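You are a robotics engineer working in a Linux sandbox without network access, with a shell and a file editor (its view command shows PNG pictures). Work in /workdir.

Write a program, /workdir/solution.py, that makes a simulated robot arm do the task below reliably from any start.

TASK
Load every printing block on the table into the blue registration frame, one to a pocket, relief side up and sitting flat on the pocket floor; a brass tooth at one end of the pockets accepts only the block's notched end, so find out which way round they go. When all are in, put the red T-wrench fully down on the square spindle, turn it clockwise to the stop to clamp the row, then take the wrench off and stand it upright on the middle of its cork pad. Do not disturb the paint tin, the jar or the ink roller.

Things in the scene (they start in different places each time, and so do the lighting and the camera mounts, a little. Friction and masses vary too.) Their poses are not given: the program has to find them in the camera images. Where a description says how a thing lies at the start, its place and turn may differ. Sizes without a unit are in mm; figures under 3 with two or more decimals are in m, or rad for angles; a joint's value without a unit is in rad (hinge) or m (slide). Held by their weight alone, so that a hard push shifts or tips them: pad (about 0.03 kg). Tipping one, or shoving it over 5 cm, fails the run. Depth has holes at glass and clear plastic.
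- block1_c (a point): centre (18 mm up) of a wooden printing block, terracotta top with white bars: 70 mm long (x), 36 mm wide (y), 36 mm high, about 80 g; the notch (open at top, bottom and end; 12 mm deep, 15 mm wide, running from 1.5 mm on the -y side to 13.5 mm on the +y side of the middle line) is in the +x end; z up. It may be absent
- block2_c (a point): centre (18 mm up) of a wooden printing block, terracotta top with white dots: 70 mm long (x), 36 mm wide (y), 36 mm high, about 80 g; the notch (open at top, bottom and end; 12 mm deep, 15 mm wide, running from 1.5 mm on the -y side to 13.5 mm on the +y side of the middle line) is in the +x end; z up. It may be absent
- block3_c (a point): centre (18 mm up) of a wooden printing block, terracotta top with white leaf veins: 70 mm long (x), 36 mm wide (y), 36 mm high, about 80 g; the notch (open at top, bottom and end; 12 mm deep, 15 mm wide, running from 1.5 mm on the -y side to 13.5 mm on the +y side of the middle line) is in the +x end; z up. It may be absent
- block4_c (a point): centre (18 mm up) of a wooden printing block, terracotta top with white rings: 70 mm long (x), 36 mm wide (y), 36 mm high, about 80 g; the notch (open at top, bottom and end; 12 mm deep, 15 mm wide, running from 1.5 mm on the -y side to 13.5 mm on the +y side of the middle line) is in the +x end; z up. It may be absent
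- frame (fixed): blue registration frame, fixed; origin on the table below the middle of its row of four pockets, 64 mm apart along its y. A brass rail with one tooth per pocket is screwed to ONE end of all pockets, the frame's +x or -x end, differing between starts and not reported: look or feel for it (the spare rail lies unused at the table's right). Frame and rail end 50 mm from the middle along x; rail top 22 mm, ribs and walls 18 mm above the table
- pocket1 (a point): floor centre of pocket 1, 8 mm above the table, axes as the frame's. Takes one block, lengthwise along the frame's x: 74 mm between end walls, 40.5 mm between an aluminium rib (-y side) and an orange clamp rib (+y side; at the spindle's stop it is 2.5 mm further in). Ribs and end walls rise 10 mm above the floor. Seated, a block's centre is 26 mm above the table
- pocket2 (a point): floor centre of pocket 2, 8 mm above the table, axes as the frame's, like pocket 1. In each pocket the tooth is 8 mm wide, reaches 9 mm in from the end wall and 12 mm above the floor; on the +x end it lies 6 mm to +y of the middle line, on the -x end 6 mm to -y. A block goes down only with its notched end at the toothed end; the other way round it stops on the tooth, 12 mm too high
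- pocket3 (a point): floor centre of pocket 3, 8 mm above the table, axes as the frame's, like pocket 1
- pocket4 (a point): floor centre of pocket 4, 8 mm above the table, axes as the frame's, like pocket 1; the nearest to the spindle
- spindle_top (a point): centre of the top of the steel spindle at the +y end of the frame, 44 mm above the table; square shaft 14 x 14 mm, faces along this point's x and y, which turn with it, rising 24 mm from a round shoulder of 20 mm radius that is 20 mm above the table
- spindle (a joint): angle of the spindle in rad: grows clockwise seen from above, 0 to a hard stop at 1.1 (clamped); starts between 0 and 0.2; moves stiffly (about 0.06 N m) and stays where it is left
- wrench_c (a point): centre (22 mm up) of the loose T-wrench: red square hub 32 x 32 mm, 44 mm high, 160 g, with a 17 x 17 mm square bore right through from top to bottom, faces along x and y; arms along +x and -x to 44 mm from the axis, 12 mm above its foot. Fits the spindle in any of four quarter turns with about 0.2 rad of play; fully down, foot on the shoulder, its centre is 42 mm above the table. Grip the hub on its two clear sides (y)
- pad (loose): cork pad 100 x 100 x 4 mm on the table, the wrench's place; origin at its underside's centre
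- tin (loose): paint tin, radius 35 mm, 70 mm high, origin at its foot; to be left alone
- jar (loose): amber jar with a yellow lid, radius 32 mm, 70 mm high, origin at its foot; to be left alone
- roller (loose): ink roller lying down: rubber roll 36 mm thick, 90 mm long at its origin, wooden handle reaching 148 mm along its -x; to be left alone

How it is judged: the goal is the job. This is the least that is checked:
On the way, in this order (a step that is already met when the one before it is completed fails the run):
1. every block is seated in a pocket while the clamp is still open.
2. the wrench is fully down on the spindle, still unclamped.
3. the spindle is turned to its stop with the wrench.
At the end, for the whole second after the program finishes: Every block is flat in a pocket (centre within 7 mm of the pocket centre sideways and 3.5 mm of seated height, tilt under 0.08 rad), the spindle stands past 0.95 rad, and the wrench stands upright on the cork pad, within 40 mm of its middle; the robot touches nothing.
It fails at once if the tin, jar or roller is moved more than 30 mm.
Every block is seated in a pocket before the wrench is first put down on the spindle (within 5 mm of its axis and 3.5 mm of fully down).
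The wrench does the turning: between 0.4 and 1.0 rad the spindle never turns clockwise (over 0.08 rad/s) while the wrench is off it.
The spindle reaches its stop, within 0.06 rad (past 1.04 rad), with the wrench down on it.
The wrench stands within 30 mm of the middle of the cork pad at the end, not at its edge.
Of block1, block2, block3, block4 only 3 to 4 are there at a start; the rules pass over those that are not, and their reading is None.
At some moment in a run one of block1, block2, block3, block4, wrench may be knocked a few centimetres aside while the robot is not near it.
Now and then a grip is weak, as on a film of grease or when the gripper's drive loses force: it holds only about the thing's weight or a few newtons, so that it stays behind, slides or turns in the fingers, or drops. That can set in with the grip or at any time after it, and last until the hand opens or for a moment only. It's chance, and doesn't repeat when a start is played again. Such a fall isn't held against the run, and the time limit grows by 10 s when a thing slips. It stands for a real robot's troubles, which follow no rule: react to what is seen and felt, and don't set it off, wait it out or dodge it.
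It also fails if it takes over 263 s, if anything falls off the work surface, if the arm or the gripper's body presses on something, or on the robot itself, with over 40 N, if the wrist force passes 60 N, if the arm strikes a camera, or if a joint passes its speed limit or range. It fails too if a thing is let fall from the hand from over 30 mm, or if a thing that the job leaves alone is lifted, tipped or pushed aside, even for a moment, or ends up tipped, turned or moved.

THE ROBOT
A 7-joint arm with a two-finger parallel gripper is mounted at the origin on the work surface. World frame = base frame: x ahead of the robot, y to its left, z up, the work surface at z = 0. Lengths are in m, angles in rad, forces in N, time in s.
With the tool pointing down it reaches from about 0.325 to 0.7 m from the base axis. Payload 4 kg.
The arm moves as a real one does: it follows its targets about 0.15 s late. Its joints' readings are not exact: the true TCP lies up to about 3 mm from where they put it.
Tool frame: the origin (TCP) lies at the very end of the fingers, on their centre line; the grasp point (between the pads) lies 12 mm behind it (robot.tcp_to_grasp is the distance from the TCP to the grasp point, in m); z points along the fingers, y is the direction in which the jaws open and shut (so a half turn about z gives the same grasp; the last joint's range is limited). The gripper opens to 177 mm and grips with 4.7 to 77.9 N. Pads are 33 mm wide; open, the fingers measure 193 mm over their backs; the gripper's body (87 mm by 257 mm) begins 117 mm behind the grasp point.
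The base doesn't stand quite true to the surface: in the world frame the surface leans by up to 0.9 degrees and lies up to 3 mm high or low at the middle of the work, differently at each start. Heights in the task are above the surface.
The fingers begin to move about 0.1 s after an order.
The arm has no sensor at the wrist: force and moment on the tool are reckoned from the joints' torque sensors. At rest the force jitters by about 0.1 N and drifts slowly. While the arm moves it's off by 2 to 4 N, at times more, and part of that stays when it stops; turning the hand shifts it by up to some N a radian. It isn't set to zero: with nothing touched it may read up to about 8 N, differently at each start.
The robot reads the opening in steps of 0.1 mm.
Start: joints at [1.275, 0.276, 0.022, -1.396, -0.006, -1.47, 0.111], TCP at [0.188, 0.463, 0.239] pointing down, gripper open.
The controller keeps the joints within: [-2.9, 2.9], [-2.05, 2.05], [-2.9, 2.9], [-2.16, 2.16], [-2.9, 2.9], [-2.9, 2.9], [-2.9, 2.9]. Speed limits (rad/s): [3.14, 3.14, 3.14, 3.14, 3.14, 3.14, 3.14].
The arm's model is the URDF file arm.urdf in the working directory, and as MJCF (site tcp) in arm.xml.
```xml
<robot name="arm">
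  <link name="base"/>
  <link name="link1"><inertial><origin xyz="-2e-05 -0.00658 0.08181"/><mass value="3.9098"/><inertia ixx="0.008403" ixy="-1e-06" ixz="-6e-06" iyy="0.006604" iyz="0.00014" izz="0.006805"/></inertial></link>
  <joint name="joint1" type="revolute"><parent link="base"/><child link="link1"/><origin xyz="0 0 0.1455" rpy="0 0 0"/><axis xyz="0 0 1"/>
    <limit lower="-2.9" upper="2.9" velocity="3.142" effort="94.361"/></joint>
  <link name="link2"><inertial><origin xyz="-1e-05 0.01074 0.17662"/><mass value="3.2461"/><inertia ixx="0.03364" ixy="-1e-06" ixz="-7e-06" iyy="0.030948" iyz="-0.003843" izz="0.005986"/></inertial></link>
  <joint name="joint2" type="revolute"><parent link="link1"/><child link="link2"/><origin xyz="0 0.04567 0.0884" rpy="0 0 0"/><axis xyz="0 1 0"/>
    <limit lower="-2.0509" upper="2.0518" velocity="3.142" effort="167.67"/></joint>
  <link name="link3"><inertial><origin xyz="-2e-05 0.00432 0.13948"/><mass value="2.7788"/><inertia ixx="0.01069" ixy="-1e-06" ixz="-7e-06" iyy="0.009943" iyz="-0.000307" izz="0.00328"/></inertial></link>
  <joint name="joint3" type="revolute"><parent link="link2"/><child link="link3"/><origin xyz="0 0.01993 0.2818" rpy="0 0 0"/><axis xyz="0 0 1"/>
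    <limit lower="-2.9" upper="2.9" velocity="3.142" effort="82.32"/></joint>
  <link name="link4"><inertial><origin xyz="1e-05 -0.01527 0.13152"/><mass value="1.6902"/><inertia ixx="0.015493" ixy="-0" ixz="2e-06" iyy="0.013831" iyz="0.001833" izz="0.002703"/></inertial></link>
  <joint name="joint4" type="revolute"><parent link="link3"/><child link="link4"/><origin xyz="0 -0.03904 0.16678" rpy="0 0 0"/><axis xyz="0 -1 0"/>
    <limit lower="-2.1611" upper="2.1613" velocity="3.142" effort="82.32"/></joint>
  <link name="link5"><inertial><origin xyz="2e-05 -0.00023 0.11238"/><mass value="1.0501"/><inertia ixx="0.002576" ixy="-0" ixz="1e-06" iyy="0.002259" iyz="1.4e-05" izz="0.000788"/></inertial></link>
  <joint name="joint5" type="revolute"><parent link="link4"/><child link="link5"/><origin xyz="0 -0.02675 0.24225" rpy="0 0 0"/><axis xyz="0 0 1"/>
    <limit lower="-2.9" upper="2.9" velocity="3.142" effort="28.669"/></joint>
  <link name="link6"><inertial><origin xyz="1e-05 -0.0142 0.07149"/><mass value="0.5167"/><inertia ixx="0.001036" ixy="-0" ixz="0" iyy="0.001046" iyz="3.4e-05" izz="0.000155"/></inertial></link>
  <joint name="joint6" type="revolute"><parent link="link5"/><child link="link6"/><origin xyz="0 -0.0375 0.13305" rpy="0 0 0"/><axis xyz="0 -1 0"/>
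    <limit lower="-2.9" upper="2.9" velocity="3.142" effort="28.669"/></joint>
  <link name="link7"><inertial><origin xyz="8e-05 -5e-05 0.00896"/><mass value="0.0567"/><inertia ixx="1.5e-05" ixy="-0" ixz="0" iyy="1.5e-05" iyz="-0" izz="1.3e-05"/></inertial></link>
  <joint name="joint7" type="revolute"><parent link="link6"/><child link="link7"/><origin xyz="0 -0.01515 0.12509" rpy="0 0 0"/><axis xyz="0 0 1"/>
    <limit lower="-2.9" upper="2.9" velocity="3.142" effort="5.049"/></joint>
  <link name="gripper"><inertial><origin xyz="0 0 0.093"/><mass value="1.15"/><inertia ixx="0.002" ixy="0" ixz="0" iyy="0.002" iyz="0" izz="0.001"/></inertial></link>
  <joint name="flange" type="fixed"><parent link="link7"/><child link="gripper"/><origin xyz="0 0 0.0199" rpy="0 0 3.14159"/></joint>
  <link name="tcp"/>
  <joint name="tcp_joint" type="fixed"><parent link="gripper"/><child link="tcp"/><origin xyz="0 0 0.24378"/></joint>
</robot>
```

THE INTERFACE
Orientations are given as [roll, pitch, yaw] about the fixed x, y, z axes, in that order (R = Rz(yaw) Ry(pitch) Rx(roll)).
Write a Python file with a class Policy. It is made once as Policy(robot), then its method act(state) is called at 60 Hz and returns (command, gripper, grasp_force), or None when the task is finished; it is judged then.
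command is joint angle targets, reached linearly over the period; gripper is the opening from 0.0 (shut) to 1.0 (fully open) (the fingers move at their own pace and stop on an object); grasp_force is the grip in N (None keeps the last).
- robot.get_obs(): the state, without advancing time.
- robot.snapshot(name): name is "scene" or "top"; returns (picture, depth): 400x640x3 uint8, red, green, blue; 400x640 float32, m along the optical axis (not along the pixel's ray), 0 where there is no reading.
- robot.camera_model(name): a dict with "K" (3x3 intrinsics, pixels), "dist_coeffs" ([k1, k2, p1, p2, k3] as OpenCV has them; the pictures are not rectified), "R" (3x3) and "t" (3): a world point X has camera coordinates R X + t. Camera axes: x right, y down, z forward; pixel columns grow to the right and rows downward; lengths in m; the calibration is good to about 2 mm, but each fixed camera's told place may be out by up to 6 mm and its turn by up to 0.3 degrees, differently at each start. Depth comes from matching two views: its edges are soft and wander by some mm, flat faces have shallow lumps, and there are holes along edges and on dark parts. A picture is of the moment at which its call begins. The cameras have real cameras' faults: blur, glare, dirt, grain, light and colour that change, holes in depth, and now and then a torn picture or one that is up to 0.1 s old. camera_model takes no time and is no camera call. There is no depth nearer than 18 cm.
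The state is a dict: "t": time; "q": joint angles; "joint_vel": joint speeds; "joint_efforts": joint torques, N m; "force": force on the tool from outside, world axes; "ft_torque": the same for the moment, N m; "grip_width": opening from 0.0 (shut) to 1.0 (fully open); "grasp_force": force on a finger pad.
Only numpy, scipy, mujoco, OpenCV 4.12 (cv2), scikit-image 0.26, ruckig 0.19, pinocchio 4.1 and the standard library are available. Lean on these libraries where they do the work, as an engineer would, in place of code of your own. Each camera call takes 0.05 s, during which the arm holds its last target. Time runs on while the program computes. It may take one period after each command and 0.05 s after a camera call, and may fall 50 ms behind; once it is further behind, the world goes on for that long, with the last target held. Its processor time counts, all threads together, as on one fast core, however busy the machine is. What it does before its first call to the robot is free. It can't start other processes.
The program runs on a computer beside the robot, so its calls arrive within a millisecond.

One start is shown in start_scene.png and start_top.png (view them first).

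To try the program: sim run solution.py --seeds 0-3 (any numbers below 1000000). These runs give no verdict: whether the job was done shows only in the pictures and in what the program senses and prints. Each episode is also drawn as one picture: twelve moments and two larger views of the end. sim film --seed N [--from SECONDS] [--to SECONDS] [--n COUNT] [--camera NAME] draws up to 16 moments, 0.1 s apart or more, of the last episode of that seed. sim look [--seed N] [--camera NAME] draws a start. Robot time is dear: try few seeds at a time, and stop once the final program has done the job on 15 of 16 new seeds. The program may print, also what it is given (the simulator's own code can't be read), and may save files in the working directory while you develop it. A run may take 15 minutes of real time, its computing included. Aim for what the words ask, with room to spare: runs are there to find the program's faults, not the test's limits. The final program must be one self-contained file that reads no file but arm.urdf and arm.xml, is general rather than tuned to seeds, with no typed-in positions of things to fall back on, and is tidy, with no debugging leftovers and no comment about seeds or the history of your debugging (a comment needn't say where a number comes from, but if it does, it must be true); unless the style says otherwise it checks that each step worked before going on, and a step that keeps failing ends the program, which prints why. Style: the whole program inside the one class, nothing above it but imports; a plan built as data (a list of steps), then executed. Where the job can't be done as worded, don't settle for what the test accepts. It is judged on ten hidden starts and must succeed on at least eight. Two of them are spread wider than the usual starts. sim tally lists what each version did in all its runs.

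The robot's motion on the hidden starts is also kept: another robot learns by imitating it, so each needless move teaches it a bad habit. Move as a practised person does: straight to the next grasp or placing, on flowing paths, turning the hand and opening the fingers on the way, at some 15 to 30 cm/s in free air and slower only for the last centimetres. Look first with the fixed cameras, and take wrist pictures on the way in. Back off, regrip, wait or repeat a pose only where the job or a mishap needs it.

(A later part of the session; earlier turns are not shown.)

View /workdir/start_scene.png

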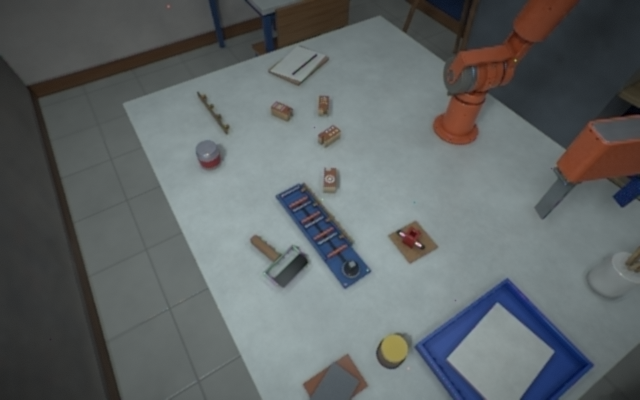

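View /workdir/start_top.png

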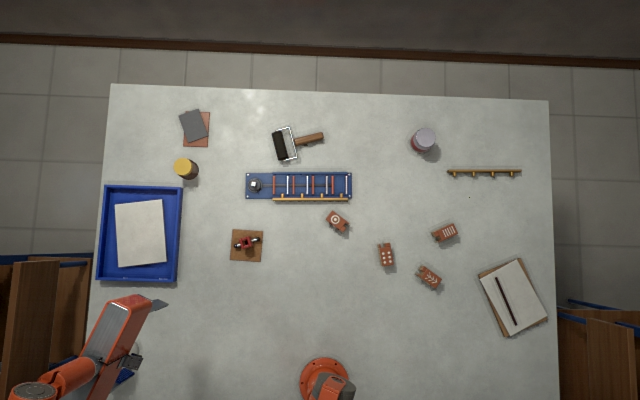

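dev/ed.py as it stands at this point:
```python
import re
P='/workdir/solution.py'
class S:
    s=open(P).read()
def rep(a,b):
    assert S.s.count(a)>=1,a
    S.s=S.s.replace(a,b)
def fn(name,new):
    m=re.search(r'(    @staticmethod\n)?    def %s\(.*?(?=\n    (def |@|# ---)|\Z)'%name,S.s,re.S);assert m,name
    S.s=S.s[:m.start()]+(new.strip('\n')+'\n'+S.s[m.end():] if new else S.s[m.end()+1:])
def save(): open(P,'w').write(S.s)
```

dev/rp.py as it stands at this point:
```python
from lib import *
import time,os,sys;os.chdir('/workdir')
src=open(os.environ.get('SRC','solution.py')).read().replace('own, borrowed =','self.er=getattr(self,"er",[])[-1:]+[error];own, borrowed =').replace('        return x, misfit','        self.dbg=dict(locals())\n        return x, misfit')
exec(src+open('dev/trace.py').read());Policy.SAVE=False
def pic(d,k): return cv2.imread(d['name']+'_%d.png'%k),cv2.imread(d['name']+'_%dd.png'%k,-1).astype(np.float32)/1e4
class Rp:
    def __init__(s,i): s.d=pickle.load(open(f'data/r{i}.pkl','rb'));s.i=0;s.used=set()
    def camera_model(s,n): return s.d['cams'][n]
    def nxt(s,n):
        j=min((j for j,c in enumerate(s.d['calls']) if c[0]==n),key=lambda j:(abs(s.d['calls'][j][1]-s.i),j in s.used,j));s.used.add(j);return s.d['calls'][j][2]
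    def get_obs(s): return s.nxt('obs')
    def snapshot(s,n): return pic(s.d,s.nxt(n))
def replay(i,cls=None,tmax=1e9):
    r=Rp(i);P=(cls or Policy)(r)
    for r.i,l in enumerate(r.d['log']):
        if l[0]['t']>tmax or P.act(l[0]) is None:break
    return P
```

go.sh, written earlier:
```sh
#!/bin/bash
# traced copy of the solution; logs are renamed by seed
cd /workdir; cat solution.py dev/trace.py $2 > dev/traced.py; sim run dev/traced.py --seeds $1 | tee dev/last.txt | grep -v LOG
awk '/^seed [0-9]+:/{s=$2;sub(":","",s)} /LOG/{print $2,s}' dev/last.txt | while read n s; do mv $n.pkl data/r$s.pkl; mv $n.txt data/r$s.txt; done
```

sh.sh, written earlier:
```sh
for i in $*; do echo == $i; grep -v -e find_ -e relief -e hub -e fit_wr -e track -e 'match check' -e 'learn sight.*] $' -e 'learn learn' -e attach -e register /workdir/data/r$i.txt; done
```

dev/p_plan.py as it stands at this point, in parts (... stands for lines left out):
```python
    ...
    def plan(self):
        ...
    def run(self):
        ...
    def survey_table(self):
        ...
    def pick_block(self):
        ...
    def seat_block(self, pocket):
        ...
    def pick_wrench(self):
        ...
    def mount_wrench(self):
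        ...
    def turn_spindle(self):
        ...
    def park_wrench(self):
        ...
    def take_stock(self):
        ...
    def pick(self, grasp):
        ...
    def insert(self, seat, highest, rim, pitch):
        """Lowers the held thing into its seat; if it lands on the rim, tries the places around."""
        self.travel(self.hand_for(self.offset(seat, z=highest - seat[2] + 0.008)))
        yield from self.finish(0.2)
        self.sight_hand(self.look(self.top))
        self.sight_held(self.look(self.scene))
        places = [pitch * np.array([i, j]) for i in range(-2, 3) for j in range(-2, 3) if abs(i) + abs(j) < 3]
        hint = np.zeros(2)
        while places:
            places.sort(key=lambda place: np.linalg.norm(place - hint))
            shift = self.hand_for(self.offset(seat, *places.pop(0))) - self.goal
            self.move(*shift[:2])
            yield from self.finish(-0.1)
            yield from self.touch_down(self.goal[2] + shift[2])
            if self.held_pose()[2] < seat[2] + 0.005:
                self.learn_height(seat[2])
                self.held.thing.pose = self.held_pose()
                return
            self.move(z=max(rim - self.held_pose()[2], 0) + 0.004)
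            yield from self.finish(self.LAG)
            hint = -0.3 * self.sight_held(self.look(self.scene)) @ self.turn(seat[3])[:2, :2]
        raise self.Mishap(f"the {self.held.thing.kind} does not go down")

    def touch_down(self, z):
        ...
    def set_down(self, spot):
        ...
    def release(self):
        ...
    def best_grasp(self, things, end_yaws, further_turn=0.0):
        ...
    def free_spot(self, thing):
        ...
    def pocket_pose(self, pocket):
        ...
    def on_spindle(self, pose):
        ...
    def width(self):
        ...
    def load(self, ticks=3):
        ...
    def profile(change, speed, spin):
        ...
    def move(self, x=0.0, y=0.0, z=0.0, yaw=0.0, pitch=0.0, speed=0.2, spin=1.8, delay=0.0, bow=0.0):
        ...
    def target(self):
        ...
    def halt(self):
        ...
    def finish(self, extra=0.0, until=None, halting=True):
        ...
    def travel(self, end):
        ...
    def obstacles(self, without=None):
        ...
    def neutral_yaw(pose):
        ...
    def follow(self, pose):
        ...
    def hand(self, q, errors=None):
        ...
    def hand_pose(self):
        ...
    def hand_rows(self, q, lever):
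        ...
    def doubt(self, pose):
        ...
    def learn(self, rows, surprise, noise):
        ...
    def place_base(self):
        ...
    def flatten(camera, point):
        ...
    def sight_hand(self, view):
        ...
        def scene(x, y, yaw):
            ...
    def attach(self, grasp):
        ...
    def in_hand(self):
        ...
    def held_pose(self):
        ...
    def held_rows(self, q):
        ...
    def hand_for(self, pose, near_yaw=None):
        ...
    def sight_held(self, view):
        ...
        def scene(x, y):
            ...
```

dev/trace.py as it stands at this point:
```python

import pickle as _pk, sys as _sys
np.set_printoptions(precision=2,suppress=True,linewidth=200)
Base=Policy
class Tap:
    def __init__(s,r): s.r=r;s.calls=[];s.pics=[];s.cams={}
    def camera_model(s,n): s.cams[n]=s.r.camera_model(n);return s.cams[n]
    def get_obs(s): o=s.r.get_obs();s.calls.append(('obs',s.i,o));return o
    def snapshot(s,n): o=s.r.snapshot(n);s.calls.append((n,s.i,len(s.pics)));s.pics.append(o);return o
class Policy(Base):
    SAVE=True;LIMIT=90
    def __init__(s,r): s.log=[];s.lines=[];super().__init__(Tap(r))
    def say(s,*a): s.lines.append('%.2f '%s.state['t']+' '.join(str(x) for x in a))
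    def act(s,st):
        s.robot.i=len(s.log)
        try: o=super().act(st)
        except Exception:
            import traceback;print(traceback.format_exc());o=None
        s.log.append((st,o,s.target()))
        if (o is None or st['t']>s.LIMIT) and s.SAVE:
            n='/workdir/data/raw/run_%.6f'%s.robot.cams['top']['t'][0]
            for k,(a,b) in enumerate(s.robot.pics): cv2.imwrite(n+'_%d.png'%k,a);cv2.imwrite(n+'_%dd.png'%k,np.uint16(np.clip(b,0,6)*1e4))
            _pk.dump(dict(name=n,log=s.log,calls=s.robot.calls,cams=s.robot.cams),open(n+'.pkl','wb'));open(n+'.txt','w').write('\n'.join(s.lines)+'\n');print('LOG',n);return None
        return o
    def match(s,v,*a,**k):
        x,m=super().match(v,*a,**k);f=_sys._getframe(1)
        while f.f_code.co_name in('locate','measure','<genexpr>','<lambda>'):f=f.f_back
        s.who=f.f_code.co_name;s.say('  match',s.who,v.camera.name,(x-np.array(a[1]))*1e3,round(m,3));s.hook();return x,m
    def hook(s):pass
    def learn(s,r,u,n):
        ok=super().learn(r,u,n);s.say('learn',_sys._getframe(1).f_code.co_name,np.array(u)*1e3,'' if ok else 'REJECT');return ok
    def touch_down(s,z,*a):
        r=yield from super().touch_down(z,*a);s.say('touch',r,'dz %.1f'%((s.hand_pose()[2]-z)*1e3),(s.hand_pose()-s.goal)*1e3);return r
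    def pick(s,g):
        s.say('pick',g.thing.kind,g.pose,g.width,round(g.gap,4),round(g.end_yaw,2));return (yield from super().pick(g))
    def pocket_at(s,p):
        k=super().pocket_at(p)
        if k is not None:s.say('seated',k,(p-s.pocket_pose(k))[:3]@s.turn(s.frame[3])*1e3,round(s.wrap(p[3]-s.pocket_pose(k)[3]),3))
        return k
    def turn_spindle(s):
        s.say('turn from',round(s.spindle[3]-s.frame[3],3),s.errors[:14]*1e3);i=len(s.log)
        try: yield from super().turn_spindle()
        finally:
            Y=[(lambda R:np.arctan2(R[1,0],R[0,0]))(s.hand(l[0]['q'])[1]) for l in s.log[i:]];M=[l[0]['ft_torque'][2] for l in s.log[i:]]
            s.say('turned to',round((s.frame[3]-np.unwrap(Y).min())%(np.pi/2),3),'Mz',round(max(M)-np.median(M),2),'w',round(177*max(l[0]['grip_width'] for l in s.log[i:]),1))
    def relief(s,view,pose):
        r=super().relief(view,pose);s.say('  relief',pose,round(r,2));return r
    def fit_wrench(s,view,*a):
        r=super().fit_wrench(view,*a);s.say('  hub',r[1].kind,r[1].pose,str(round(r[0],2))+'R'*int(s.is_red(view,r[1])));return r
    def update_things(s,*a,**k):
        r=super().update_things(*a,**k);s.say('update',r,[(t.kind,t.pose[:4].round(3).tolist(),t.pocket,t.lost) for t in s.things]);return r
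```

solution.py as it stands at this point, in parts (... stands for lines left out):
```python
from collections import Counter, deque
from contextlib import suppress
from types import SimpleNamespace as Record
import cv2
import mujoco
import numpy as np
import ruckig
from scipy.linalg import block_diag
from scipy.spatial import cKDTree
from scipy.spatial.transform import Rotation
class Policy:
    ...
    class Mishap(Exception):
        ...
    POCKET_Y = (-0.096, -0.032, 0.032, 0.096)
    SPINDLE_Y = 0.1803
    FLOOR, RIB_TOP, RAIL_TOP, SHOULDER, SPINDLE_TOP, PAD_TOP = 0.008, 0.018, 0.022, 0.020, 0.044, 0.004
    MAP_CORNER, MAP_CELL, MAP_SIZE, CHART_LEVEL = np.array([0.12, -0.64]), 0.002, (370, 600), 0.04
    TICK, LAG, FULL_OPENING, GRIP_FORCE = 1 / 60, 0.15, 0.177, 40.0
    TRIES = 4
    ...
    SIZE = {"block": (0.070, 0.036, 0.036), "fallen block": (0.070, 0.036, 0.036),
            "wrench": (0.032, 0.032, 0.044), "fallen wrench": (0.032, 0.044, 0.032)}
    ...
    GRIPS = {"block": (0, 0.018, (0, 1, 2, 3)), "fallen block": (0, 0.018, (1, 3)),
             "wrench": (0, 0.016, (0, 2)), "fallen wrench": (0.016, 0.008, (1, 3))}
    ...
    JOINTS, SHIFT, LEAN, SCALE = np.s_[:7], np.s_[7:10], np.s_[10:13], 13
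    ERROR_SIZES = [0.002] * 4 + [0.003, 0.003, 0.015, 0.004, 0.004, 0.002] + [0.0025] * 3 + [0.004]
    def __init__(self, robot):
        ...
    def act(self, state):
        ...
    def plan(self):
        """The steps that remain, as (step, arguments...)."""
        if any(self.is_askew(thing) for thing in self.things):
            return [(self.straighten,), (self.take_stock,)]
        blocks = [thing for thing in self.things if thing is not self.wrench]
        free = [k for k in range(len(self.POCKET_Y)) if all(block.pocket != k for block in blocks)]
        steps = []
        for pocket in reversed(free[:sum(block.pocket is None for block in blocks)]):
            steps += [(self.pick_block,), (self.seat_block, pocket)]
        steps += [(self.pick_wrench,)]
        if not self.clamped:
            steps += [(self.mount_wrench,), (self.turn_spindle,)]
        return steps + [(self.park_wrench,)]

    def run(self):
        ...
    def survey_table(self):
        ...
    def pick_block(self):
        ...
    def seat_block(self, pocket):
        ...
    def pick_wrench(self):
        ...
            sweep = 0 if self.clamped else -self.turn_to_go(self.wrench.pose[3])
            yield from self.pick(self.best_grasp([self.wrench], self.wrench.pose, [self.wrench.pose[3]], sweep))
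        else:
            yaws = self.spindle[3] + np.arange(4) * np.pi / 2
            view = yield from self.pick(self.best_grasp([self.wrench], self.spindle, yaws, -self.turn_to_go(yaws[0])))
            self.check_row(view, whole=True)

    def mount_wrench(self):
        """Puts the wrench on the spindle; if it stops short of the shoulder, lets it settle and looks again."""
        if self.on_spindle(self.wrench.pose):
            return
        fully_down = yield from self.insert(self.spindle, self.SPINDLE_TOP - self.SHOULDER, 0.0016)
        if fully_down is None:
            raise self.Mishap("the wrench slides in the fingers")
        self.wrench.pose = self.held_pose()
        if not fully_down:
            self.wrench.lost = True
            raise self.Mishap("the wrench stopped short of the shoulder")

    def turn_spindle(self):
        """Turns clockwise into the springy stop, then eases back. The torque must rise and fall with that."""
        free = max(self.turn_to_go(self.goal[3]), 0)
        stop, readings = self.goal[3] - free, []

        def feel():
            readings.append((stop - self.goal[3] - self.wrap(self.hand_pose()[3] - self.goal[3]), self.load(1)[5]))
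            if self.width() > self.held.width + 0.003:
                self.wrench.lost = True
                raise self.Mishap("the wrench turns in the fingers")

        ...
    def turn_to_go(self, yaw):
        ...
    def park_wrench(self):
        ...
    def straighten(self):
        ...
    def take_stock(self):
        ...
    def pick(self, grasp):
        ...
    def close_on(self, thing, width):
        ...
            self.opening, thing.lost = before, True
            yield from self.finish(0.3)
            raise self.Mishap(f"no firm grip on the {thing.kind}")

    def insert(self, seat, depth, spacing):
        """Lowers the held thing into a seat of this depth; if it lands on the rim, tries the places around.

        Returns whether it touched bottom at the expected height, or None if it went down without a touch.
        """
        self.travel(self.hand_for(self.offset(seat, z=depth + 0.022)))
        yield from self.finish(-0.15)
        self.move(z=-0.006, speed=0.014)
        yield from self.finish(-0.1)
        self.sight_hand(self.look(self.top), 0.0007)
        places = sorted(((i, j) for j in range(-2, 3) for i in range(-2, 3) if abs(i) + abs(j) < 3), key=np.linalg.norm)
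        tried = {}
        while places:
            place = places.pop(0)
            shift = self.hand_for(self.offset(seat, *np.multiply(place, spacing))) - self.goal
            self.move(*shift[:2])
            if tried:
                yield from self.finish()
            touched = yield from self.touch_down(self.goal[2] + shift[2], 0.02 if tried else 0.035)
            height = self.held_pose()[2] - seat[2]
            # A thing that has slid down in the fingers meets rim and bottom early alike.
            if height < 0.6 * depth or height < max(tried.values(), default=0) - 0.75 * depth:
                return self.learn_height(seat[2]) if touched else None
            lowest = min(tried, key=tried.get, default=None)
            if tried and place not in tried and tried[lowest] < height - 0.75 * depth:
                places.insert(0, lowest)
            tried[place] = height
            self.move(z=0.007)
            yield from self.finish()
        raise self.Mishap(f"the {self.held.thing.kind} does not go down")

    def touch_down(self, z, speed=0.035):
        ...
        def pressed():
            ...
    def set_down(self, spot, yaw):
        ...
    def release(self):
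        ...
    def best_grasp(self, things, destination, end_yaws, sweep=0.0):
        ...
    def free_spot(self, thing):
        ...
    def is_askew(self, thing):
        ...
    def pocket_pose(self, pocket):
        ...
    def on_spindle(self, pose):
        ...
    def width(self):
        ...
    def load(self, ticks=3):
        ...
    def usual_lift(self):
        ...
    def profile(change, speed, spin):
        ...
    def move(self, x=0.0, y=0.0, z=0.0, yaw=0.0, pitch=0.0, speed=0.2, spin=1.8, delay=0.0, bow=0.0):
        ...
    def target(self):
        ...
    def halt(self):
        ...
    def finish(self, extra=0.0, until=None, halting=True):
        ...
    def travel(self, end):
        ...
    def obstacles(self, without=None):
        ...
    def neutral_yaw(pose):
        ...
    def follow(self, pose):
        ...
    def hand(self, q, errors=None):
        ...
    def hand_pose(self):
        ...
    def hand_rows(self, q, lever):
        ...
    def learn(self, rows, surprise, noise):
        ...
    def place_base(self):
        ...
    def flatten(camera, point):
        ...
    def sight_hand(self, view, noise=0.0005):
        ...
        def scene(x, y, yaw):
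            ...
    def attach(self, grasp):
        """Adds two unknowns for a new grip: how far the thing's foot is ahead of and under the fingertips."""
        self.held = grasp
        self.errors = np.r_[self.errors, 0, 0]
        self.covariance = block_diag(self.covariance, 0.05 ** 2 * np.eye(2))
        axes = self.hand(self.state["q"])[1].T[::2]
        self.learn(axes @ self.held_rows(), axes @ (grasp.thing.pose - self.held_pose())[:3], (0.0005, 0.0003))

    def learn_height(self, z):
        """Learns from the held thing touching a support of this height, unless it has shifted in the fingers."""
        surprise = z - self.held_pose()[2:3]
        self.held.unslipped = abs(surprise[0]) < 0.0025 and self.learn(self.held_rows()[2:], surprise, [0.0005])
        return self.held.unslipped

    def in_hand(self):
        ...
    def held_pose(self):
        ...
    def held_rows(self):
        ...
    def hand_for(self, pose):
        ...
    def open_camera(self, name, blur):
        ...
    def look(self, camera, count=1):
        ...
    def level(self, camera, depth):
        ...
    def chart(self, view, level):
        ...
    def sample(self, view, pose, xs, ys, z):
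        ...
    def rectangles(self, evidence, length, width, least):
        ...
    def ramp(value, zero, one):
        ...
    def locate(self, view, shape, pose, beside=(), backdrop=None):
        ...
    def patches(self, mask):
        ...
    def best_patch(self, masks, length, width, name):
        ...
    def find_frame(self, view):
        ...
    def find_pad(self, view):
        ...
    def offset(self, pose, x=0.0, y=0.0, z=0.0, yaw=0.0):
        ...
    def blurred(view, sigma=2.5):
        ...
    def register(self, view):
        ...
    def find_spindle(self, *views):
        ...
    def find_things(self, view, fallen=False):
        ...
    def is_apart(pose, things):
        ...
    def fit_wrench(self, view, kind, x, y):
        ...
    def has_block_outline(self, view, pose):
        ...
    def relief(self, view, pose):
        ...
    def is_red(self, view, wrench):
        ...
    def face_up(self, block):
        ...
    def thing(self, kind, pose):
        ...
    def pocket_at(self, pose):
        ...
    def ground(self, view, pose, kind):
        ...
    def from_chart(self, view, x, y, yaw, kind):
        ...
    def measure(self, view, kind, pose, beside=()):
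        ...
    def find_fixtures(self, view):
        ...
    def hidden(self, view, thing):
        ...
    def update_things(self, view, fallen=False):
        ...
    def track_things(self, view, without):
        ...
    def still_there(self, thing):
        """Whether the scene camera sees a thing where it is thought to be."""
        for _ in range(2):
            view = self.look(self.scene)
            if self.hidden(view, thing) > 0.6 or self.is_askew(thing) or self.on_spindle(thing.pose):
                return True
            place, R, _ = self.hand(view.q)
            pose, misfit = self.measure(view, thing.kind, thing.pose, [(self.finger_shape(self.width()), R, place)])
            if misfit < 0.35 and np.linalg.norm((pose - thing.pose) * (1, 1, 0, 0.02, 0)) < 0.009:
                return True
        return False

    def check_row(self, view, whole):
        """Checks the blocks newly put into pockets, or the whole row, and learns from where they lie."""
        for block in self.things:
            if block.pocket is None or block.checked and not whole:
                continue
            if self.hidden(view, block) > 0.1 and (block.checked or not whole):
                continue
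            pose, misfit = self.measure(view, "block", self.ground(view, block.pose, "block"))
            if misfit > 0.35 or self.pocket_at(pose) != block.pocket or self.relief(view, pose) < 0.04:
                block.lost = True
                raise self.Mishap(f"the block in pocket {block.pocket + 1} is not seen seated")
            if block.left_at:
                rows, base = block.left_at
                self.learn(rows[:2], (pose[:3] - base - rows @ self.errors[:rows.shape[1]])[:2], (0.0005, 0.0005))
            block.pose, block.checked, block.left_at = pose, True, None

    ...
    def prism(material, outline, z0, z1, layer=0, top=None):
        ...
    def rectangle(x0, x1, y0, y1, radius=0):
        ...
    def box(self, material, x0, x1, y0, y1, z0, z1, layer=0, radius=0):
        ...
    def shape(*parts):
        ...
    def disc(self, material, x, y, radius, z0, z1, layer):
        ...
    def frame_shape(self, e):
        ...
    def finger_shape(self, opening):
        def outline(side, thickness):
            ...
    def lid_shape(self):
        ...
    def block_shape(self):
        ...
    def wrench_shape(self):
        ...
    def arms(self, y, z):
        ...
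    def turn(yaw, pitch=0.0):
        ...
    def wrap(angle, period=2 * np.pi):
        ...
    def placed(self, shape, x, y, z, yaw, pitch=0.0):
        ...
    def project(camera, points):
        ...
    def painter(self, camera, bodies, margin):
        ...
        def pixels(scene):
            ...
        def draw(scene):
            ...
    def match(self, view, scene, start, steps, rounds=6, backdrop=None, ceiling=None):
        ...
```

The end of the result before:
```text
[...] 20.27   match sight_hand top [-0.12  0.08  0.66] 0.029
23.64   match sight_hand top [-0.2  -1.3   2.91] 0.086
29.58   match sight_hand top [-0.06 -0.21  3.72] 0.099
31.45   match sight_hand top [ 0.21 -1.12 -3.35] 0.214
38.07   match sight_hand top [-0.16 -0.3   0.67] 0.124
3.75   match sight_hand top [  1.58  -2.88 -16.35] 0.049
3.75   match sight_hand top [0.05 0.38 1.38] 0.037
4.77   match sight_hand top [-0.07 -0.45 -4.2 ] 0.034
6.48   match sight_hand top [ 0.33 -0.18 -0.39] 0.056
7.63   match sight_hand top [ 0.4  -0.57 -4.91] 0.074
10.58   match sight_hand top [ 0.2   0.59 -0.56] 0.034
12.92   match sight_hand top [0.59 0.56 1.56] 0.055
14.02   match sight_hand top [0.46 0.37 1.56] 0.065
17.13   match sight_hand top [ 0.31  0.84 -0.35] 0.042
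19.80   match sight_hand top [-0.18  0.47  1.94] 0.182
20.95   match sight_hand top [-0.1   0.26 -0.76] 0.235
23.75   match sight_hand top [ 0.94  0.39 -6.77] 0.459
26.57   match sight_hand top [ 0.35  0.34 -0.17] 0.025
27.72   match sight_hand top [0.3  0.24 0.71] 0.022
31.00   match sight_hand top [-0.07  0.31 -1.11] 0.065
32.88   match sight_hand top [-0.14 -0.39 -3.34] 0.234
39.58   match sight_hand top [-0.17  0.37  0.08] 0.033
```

```bash
cd /workdir/dev; python3 - <<'E'
from ed import *
fn('mount_wrench','''
    def mount_wrench(self):
        """Puts the wrench on the spindle. If it has slid in the fingers, lets it settle and grips it afresh."""
        wrench, grasp = self.wrench, self.held
        if self.on_spindle(wrench.pose):
            return
        yield from self.insert(self.spindle, self.SPINDLE_TOP - self.SHOULDER, 0.0016)
        if not grasp.unslipped and not self.hub_is_down(self.look(self.scene)):
            raise self.Mishap("the wrench has caught on top of the spindle")
        wrench.pose = np.r_[self.spindle[:3], self.held_pose()[3:]]
        if not grasp.unslipped:
            self.opening, self.held = grasp.width + 0.014, None
            yield from self.finish(0.2)
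            self.move(z=self.SHOULDER + self.GRIPS["wrench"][1] - self.goal[2])
            yield from self.finish(0.1)
            yield from self.close_on(wrench, grasp.width)
            self.attach(grasp)
''')
rep('''around.

        Returns whether it touched bottom at the expected height, or None if it went down without a touch.
        """''','''around."""''')
rep('''                return self.learn_height(seat[2]) if touched else None
''','''                self.held.unslipped = touched and self.learn_height(seat[2])
                return
''')
rep('''        self.held.unslipped = abs(surprise[0]) < 0.0025 and self.learn(self.held_rows()[2:], surprise, [0.0005])
        return self.held.unslipped''','''        return abs(surprise[0]) < 0.0025 and self.learn(self.held_rows()[2:], surprise, [0.0005])''')
rep("(0.0005, 0.0003))","(0.0007, 0.0003))")
rep('''    def check_row(''','''    def hub_is_down(self, view):
        """Whether the red of the held hub shows on the spindle's shoulder rather than on its top."""
        place, R, _ = self.hand(view.q)
        reds = []
        for z in (self.SHOULDER, self.SPINDLE_TOP):
            bodies = [(self.shapes["wrench"], R, np.r_[self.spindle[:2], z]), (self.finger_shape(self.width()), R, place)]
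            window, paints, draw = self.painter(view.camera, bodies, 2)
            hub = draw(bodies)[..., paints == "hub"].sum(2) * (view.height[window] < 0.11)
            reds.append((hub * view.colour[window][..., 1]).sum() / (hub.sum() + 1))
        return reds[0] > reds[1]

    def check_row(''')
rep("misfit < 0.35 and np.linalg.norm((pose - thing.pose) * (1, 1, 0, 0.02, 0)) < 0.009","misfit < 0.4 and np.linalg.norm((pose - thing.pose) * (1, 1, 0, 0.02, 0)) < 0.009")
save()
t=open('trace.py').read()
t=t.replace("        s.say('turn from'","        s.say('turn from'")
open('trace.py','w').write(t)
E
cat > f_tip.py <<'E'

Traced=Policy
class Policy(Traced):
    LIMIT=130;roll=0.;done=()
    def turn(s,yaw,pitch=0.):
        R=Base.turn(yaw,pitch)
        return R@cv2.Rodrigues(s.axis*s.roll)[0] if s.roll and _sys._getframe(1).f_code.co_name=='follow' else R
    def insert(s,*a):
        t=s.held.thing
        if t.kind in s.done or (t.kind=='block' and not any(b.pocket is not None for b in s.things)):
            yield from super().insert(*a)
            if t.kind=='wrench':print('down?',s.hub_is_down(s.look(s.scene)))
            return
        s.done+=(t.kind,);s.axis=Base.turn(s.held.twist)[:,0];sg=np.sign(np.sin(s.frame[0]*1e5))
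        s.travel(np.array([.45,.08,.05,.3+s.wrap(-s.held.twist,np.pi+.01),0]));yield from s.finish()
        for k in range(90): s.roll=sg*.95*(1-np.cos(k/89*np.pi))/2;yield
        s.move(z=-.022);yield from s.finish(.3);s.opening=s.held.width+.08;s.held=None;yield from s.finish(.6);s.move(z=.08);yield from s.finish()
        for k in range(90): s.roll=sg*.95*(1+np.cos(k/89*np.pi))/2;yield
        s.roll=0;t.lost=True;raise s.Mishap('INJECTED tip')
E
cat > f_drop.py <<'E'

Traced=Policy
class Policy(Traced):
    LIMIT=130;done=();until=-1;seat=None
    def insert(s,*a):
        s.seat=a[0]
        try: yield from super().insert(*a)
        finally: s.seat=None
    def act(s,st):
        o=super().act(st)
        if o and s.seat is not None and s.held:
            k=(s.held.thing.kind,sum(b.pocket is not None for b in s.things));d=np.linalg.norm((s.target()-s.seat)[:2])
            if k not in s.done and d<(.07 if k[0]=='wrench' else {1:.03,2:.12}.get(k[1],-1)):s.done+=(k,);s.until=st['t']+.35;s.w=st['grip_width']+.03;print('INJECTED drop',k)
        return (o[0],s.w,o[2]) if o and st['t']<s.until else o
E
cd ..; dev/go.sh 9-10 dev/f_tip.py; dev/go.sh 11-12 dev/f_drop.py;  sh dev/sh.sh 9 10 11 12 | grep -e == -e touch -e turn -e pick -e update
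```

```text
seed 9: stopped at 16.42 s: the force at the wrist passed 60 N (16.42 s, 0.8 s of it while the program computed)
  peaks (forces smoothed over 0.04 s; joint_speed as a share of its limit): {'wrist_N': 62.05, 'joint_speed': 0.6}
seed 10: stopped at 16.00 s: the force at the wrist passed 60 N (16.0 s, 0.63 s of it while the program computed)
  peaks (forces smoothed over 0.04 s; joint_speed as a share of its limit): {'wrist_N': 60.94, 'joint_speed': 0.58}
seed 9 drawn, picture: /workdir/pics/film_24_9.png
seed 10 drawn, picture: /workdir/pics/film_24_10.png
2 run
seed 11: ran (6.85 s, 4.3 s of it while the program computed)
  peaks (forces smoothed over 0.04 s; joint_speed as a share of its limit): {'wrist_N': 0.06, 'joint_speed': 0.0}
  printed:
    0.0 s, survey_table: expected three or four blocks and a wrench, saw {'block': 1, 'wrench': 1}
    0.0 s, survey_table: expected three or four blocks and a wrench, saw {'block': 1, 'wrench': 1}
    0.0 s, survey_table: expected three or four blocks and a wrench, saw {'block': 1, 'wrench': 1}
    0.0 s, survey_table: expected three or four blocks and a wrench, saw {'block': 2, 'wrench': 1}
    0.0 s, survey_table: expected three or four blocks and a wrench, saw {'block': 2, 'wrench': 1}
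    Giving up: survey_table keeps failing.
seed 12: ran (85.02 s, 5.45 s of it while the program computed)
  peaks (forces smoothed over 0.04 s; joint_speed as a share of its limit): {'wrist_N': 26.96, 'joint_speed': 0.54}
  printed:
    INJECTED drop ('block', 1)
    13.8 s, seat_block: the block slipped out of the fingers
    INJECTED drop ('block', 2)
    41.6 s, seat_block: the block slipped out of the fingers
    INJECTED drop ('wrench', 3)
    54.8 s, mount_wrench: the wrench slipped out of the fingers
    Done: the blocks are clamped and the wrench is on its pad.
seed 12 drawn, picture: /workdir/pics/film_26_12.png
2 run
== 9
== 10
== 11
== 12
1.09 pick block [ 0.56 -0.04  0.02  0.86  0.  ] 0.07 0.011 1.66
7.94 touch True dz -0.3 [ 0.11 -0.01  0.02 -0.34  0.39]
7.96 update True [('block', [0.515, -0.291, 0.0, 4.213], None, False), ('block', [0.61, 0.173, 0.008, -3.053], 2, False), ('block', [0.371, -0.29, 0.0, 1.425], None, False), ('wrench', [0.351, 0.349, 0.004, 1.098], None, False)]
8.38 pick block [ 0.51 -0.29  0.02  1.07  0.  ] 0.036 0.011 0.09
16.18 update True [('fallen block', [0.615, 0.114, 0.018, -0.041], None, False), ('block', [0.61, 0.172, 0.008, 3.226], 2, False), ('block', [0.371, -0.29, 0.0, 1.427], None, False), ('wrench', [0.351, 0.349, 0.004, 1.098], None, False)]
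16.18 pick fallen block [0.62 0.11 0.04 1.53 0.  ] 0.07 0.011 1.88
21.29 touch True dz 9.3 [ 0.62 -0.36 -0.34 -1.87  0.85]
21.31 update True [('fallen block', [0.471, 0.095, 0.009, 0.309], None, False), ('block', [0.61, 0.172, 0.008, 3.226], 2, False), ('block', [0.371, -0.29, 0.0, 1.427], None, False), ('wrench', [0.352, 0.349, 0.004, 4.222], None, False)]
26.93 touch False dz -4.9 [ 0.07 -0.04  0.01 -0.1   0.06]
30.40 update True [('block', [0.471, 0.094, 0.0, 3.457], None, False), ('block', [0.611, 0.173, 0.008, 3.214], 2, False), ('block', [0.371, -0.29, 0.0, 1.425], None, False), ('wrench', [0.351, 0.349, 0.004, 4.236], None, False)]
30.40 pick block [0.47 0.09 0.02 1.89 0.  ] 0.07 0.011 1.66
36.11 touch True dz -0.3 [ 0.15  0.4  -0.07 -0.08 -0.39]
36.12 update True [('block', [0.615, 0.11, 0.008, -3.053], 1, False), ('block', [0.611, 0.173, 0.008, 3.214], 2, False), ('block', [0.371, -0.29, 0.0, 1.427], None, False), ('wrench', [0.351, 0.349, 0.004, 1.094], None, False)]
36.48 pick block [ 0.37 -0.29  0.02 -0.14  0.  ] 0.07 0.011 1.66
43.78 update True [('block', [0.616, 0.109, 0.008, 3.231], 1, False), ('block', [0.611, 0.172, 0.008, 3.222], 2, False), ('block', [0.601, -0.036, 0.0, 2.616], None, False), ('wrench', [0.351, 0.349, 0.004, 1.094], None, False)]
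43.78 pick block [ 0.6  -0.04  0.02  1.05  0.  ] 0.07 0.011 1.66
49.83 touch True dz -0.1 [ 0.2   0.06 -0.02  0.44  1.03]
49.84 update True [('block', [0.616, 0.109, 0.008, 3.231], 1, False), ('block', [0.611, 0.172, 0.008, 3.222], 2, False), ('block', [0.621, 0.045, 0.008, -3.053], 0, False), ('wrench', [0.351, 0.349, 0.004, 1.096], None, False)]
50.27 pick wrench [0.35 0.35 0.02 1.1  0.  ] 0.032 0.011 1.61
56.98 update True [('block', [0.616, 0.109, 0.008, 3.22], 1, False), ('block', [0.61, 0.172, 0.008, 3.221], 2, False), ('block', [0.621, 0.046, 0.008, 3.234], 0, False), ('fallen wrench', [0.511, 0.323, 0.0, 1.344], None, False)]
56.98 pick fallen wrench [ 0.5   0.33  0.01 -0.23  0.  ] 0.032 0.011 -0.9
62.25 touch True dz -0.1 [ 0.44  0.53 -0.08  2.45 -1.8 ]
66.77 touch True dz 5.4 [-0.91  0.95  0.03 -5.34  6.94]
70.18 update True [('block', [0.615, 0.109, 0.008, 3.221], 1, False), ('block', [0.611, 0.172, 0.008, 3.221], 2, False), ('block', [0.621, 0.046, 0.008, 3.232], 0, False), ('wrench', [0.371, 0.238, 0.0, 3.802], None, False)]
70.18 pick wrench [0.37 0.24 0.02 0.66 0.  ] 0.032 0.011 0.04
76.67 touch True dz -0.5 [ 0.02 -0.04 -0.06  0.   -0.19]
76.67 turn from -0.047 [-1.01 -0.27 -0.82 -2.48  0.1  -0.17 13.94  0.68  4.03 -2.    7.5  12.18 -2.34 -2.1 ]
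79.45 turned to 1.492 Mz 0.88 w 31.8
81.80 touch True dz 0.1 [ 0.83 -0.37 -0.08 -2.16 -0.84]
grep: /workdir/data/r9.txt: No such file or directory
grep: /workdir/data/r10.txt: No such file or directory
```

```bash
cd /workdir; sim film --seed 12 --from 13 --to 30 --n 16; head -45 data/r11.txt; grep track data/r12.txt; cd dev; python3 - <<'E'
from rp import *
ims=[]
for i in(11,12):
    d=Rp(i).d;ims+=[cv2.resize(pic(d,k)[0][60:380,90:560,::-1],None,fx=2,fy=2) for k in(0,3)]
sheet(ims,'pics/z.png')
E
ls -t ../pics | head -3
```

View /workdir/pics/z.png

View /workdir/pics/film_24_9.png

```text
picture: /workdir/pics/part_0_12.png
0.00   match survey_table top [1.23 1.47 2.37] 0.032
0.00   match register scene [ 4.46 -1.1 ] 0.024
0.00   match register scene [ 1.05  0.61 -0.03] 0.035
0.00   match find_spindle top [-0.69 -1.31 41.69] 0.739
0.00   match find_spindle scene [ -0.7  -1.4 -72.8] 0.68
0.00   match find_pad top [  -0.47   -0.63 -107.47] 0.047
0.00   match find_things top [  0.4   -2.7  125.57] 0.056
0.00   match find_things top [  0.28  -3.43 116.62] 0.251
0.00   relief [ 0.38 -0.45  0.    2.47  0.  ] 0.05
0.00   relief [ 0.38 -0.45  0.    5.6   0.  ] 0.0
0.00   relief [ 0.38 -0.45  0.    2.47  0.  ] 0.05
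0.00   match find_things top [  0.1   -0.92 107.13] 0.043
0.00   match find_things top [ 0.62 -1.59 96.15] 0.265
0.00   relief [ 0.51 -0.25  0.    1.28  0.  ] 0.05
0.00   relief [ 0.51 -0.25  0.    4.41  0.  ] 0.0
0.00   relief [ 0.51 -0.25  0.    1.28  0.  ] 0.05
0.00   match find_things top [ 0.17 -1.88 66.65] 0.084
0.00   match find_things top [-0.1  -3.   69.06] 0.249
0.00   relief [ 0.55 -0.39  0.    0.2   0.  ] 0.08
0.00   relief [ 0.55 -0.39  0.    3.34  0.  ] -0.0
0.00   relief [ 0.55 -0.39  0.    0.2   0.  ] 0.08
0.00   match fit_wrench top [ -0.69   3.13 -20.24] 0.057
0.00   hub wrench [0.35 0.25 0.   3.28 0.  ] 0.06R
0.00   match fit_wrench top [ 7.09  8.63 61.62] 0.408
0.00   hub wrench [ 0.51 -0.25  0.    0.96  0.  ] 0.41
0.00   match fit_wrench top [ 0.34 -4.89 -7.83] 0.475
0.00   hub wrench [ 0.52 -0.24  0.    3.89  0.  ] 1.48
0.00   match fit_wrench top [-11.32   5.47 215.08] 0.559
0.00   hub wrench [ 0.38 -0.45  0.    5.42  0.  ] 0.56
0.00   match fit_wrench top [  4.06  -9.32 261.59] 0.505
0.00   hub wrench [ 0.37 -0.45  0.    5.56  0.  ] 0.5
0.00   match fit_wrench top [  -5.2     3.05 -328.64] 0.595
0.00   hub wrench [ 0.67 -0.21  0.02 -0.33  0.  ] 1.6
0.00   match fit_wrench top [ -5.85   5.85 -56.38] 0.615
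0.00   hub wrench [ 0.68 -0.19  0.02  1.24  0.  ] 1.62
0.00   match fit_wrench top [  8.24   1.93 -70.82] 0.563
0.00   hub wrench [ 0.62  0.37  0.03 -0.07  0.  ] 0.56
0.00   match survey_table top [1.03 1.12 2.42] 0.039
0.00   match register scene [ 4.47 -1.04] 0.022
0.00   match register scene [1.03 0.59 0.62] 0.034
0.00   match find_spindle top [-0.8  -1.32 45.37] 0.731
0.00   match find_spindle scene [ -0.61  -1.42 -79.19] 0.682
0.00   match find_pad top [   0.15   -0.58 -104.37] 0.049
0.00   match find_things top [ -1.07  -0.82 140.44] 0.082
0.00   match find_things top [ -2.03  -1.05 121.84] 0.291
7.96   match track_things top [0.06 0.01 4.72] 0.024
7.96   match track_things top [-0.09  0.14 -0.43] 0.021
7.96   match track_things top [-0.02 -0.01  1.  ] 0.274
21.31   match track_things top [-0.1   0.29  0.67] 0.026
21.31   match track_things top [  0.28  -0.59 -17.17] 0.315
36.12   match track_things top [-0.07  0.07  2.01] 0.019
36.12   match track_things top [ 0.08 -0.02  1.2 ] 0.308
49.84   match track_things top [ 0.   -0.01  0.57] 0.284
z.png
part_0_12.png
film_26_12.png
```

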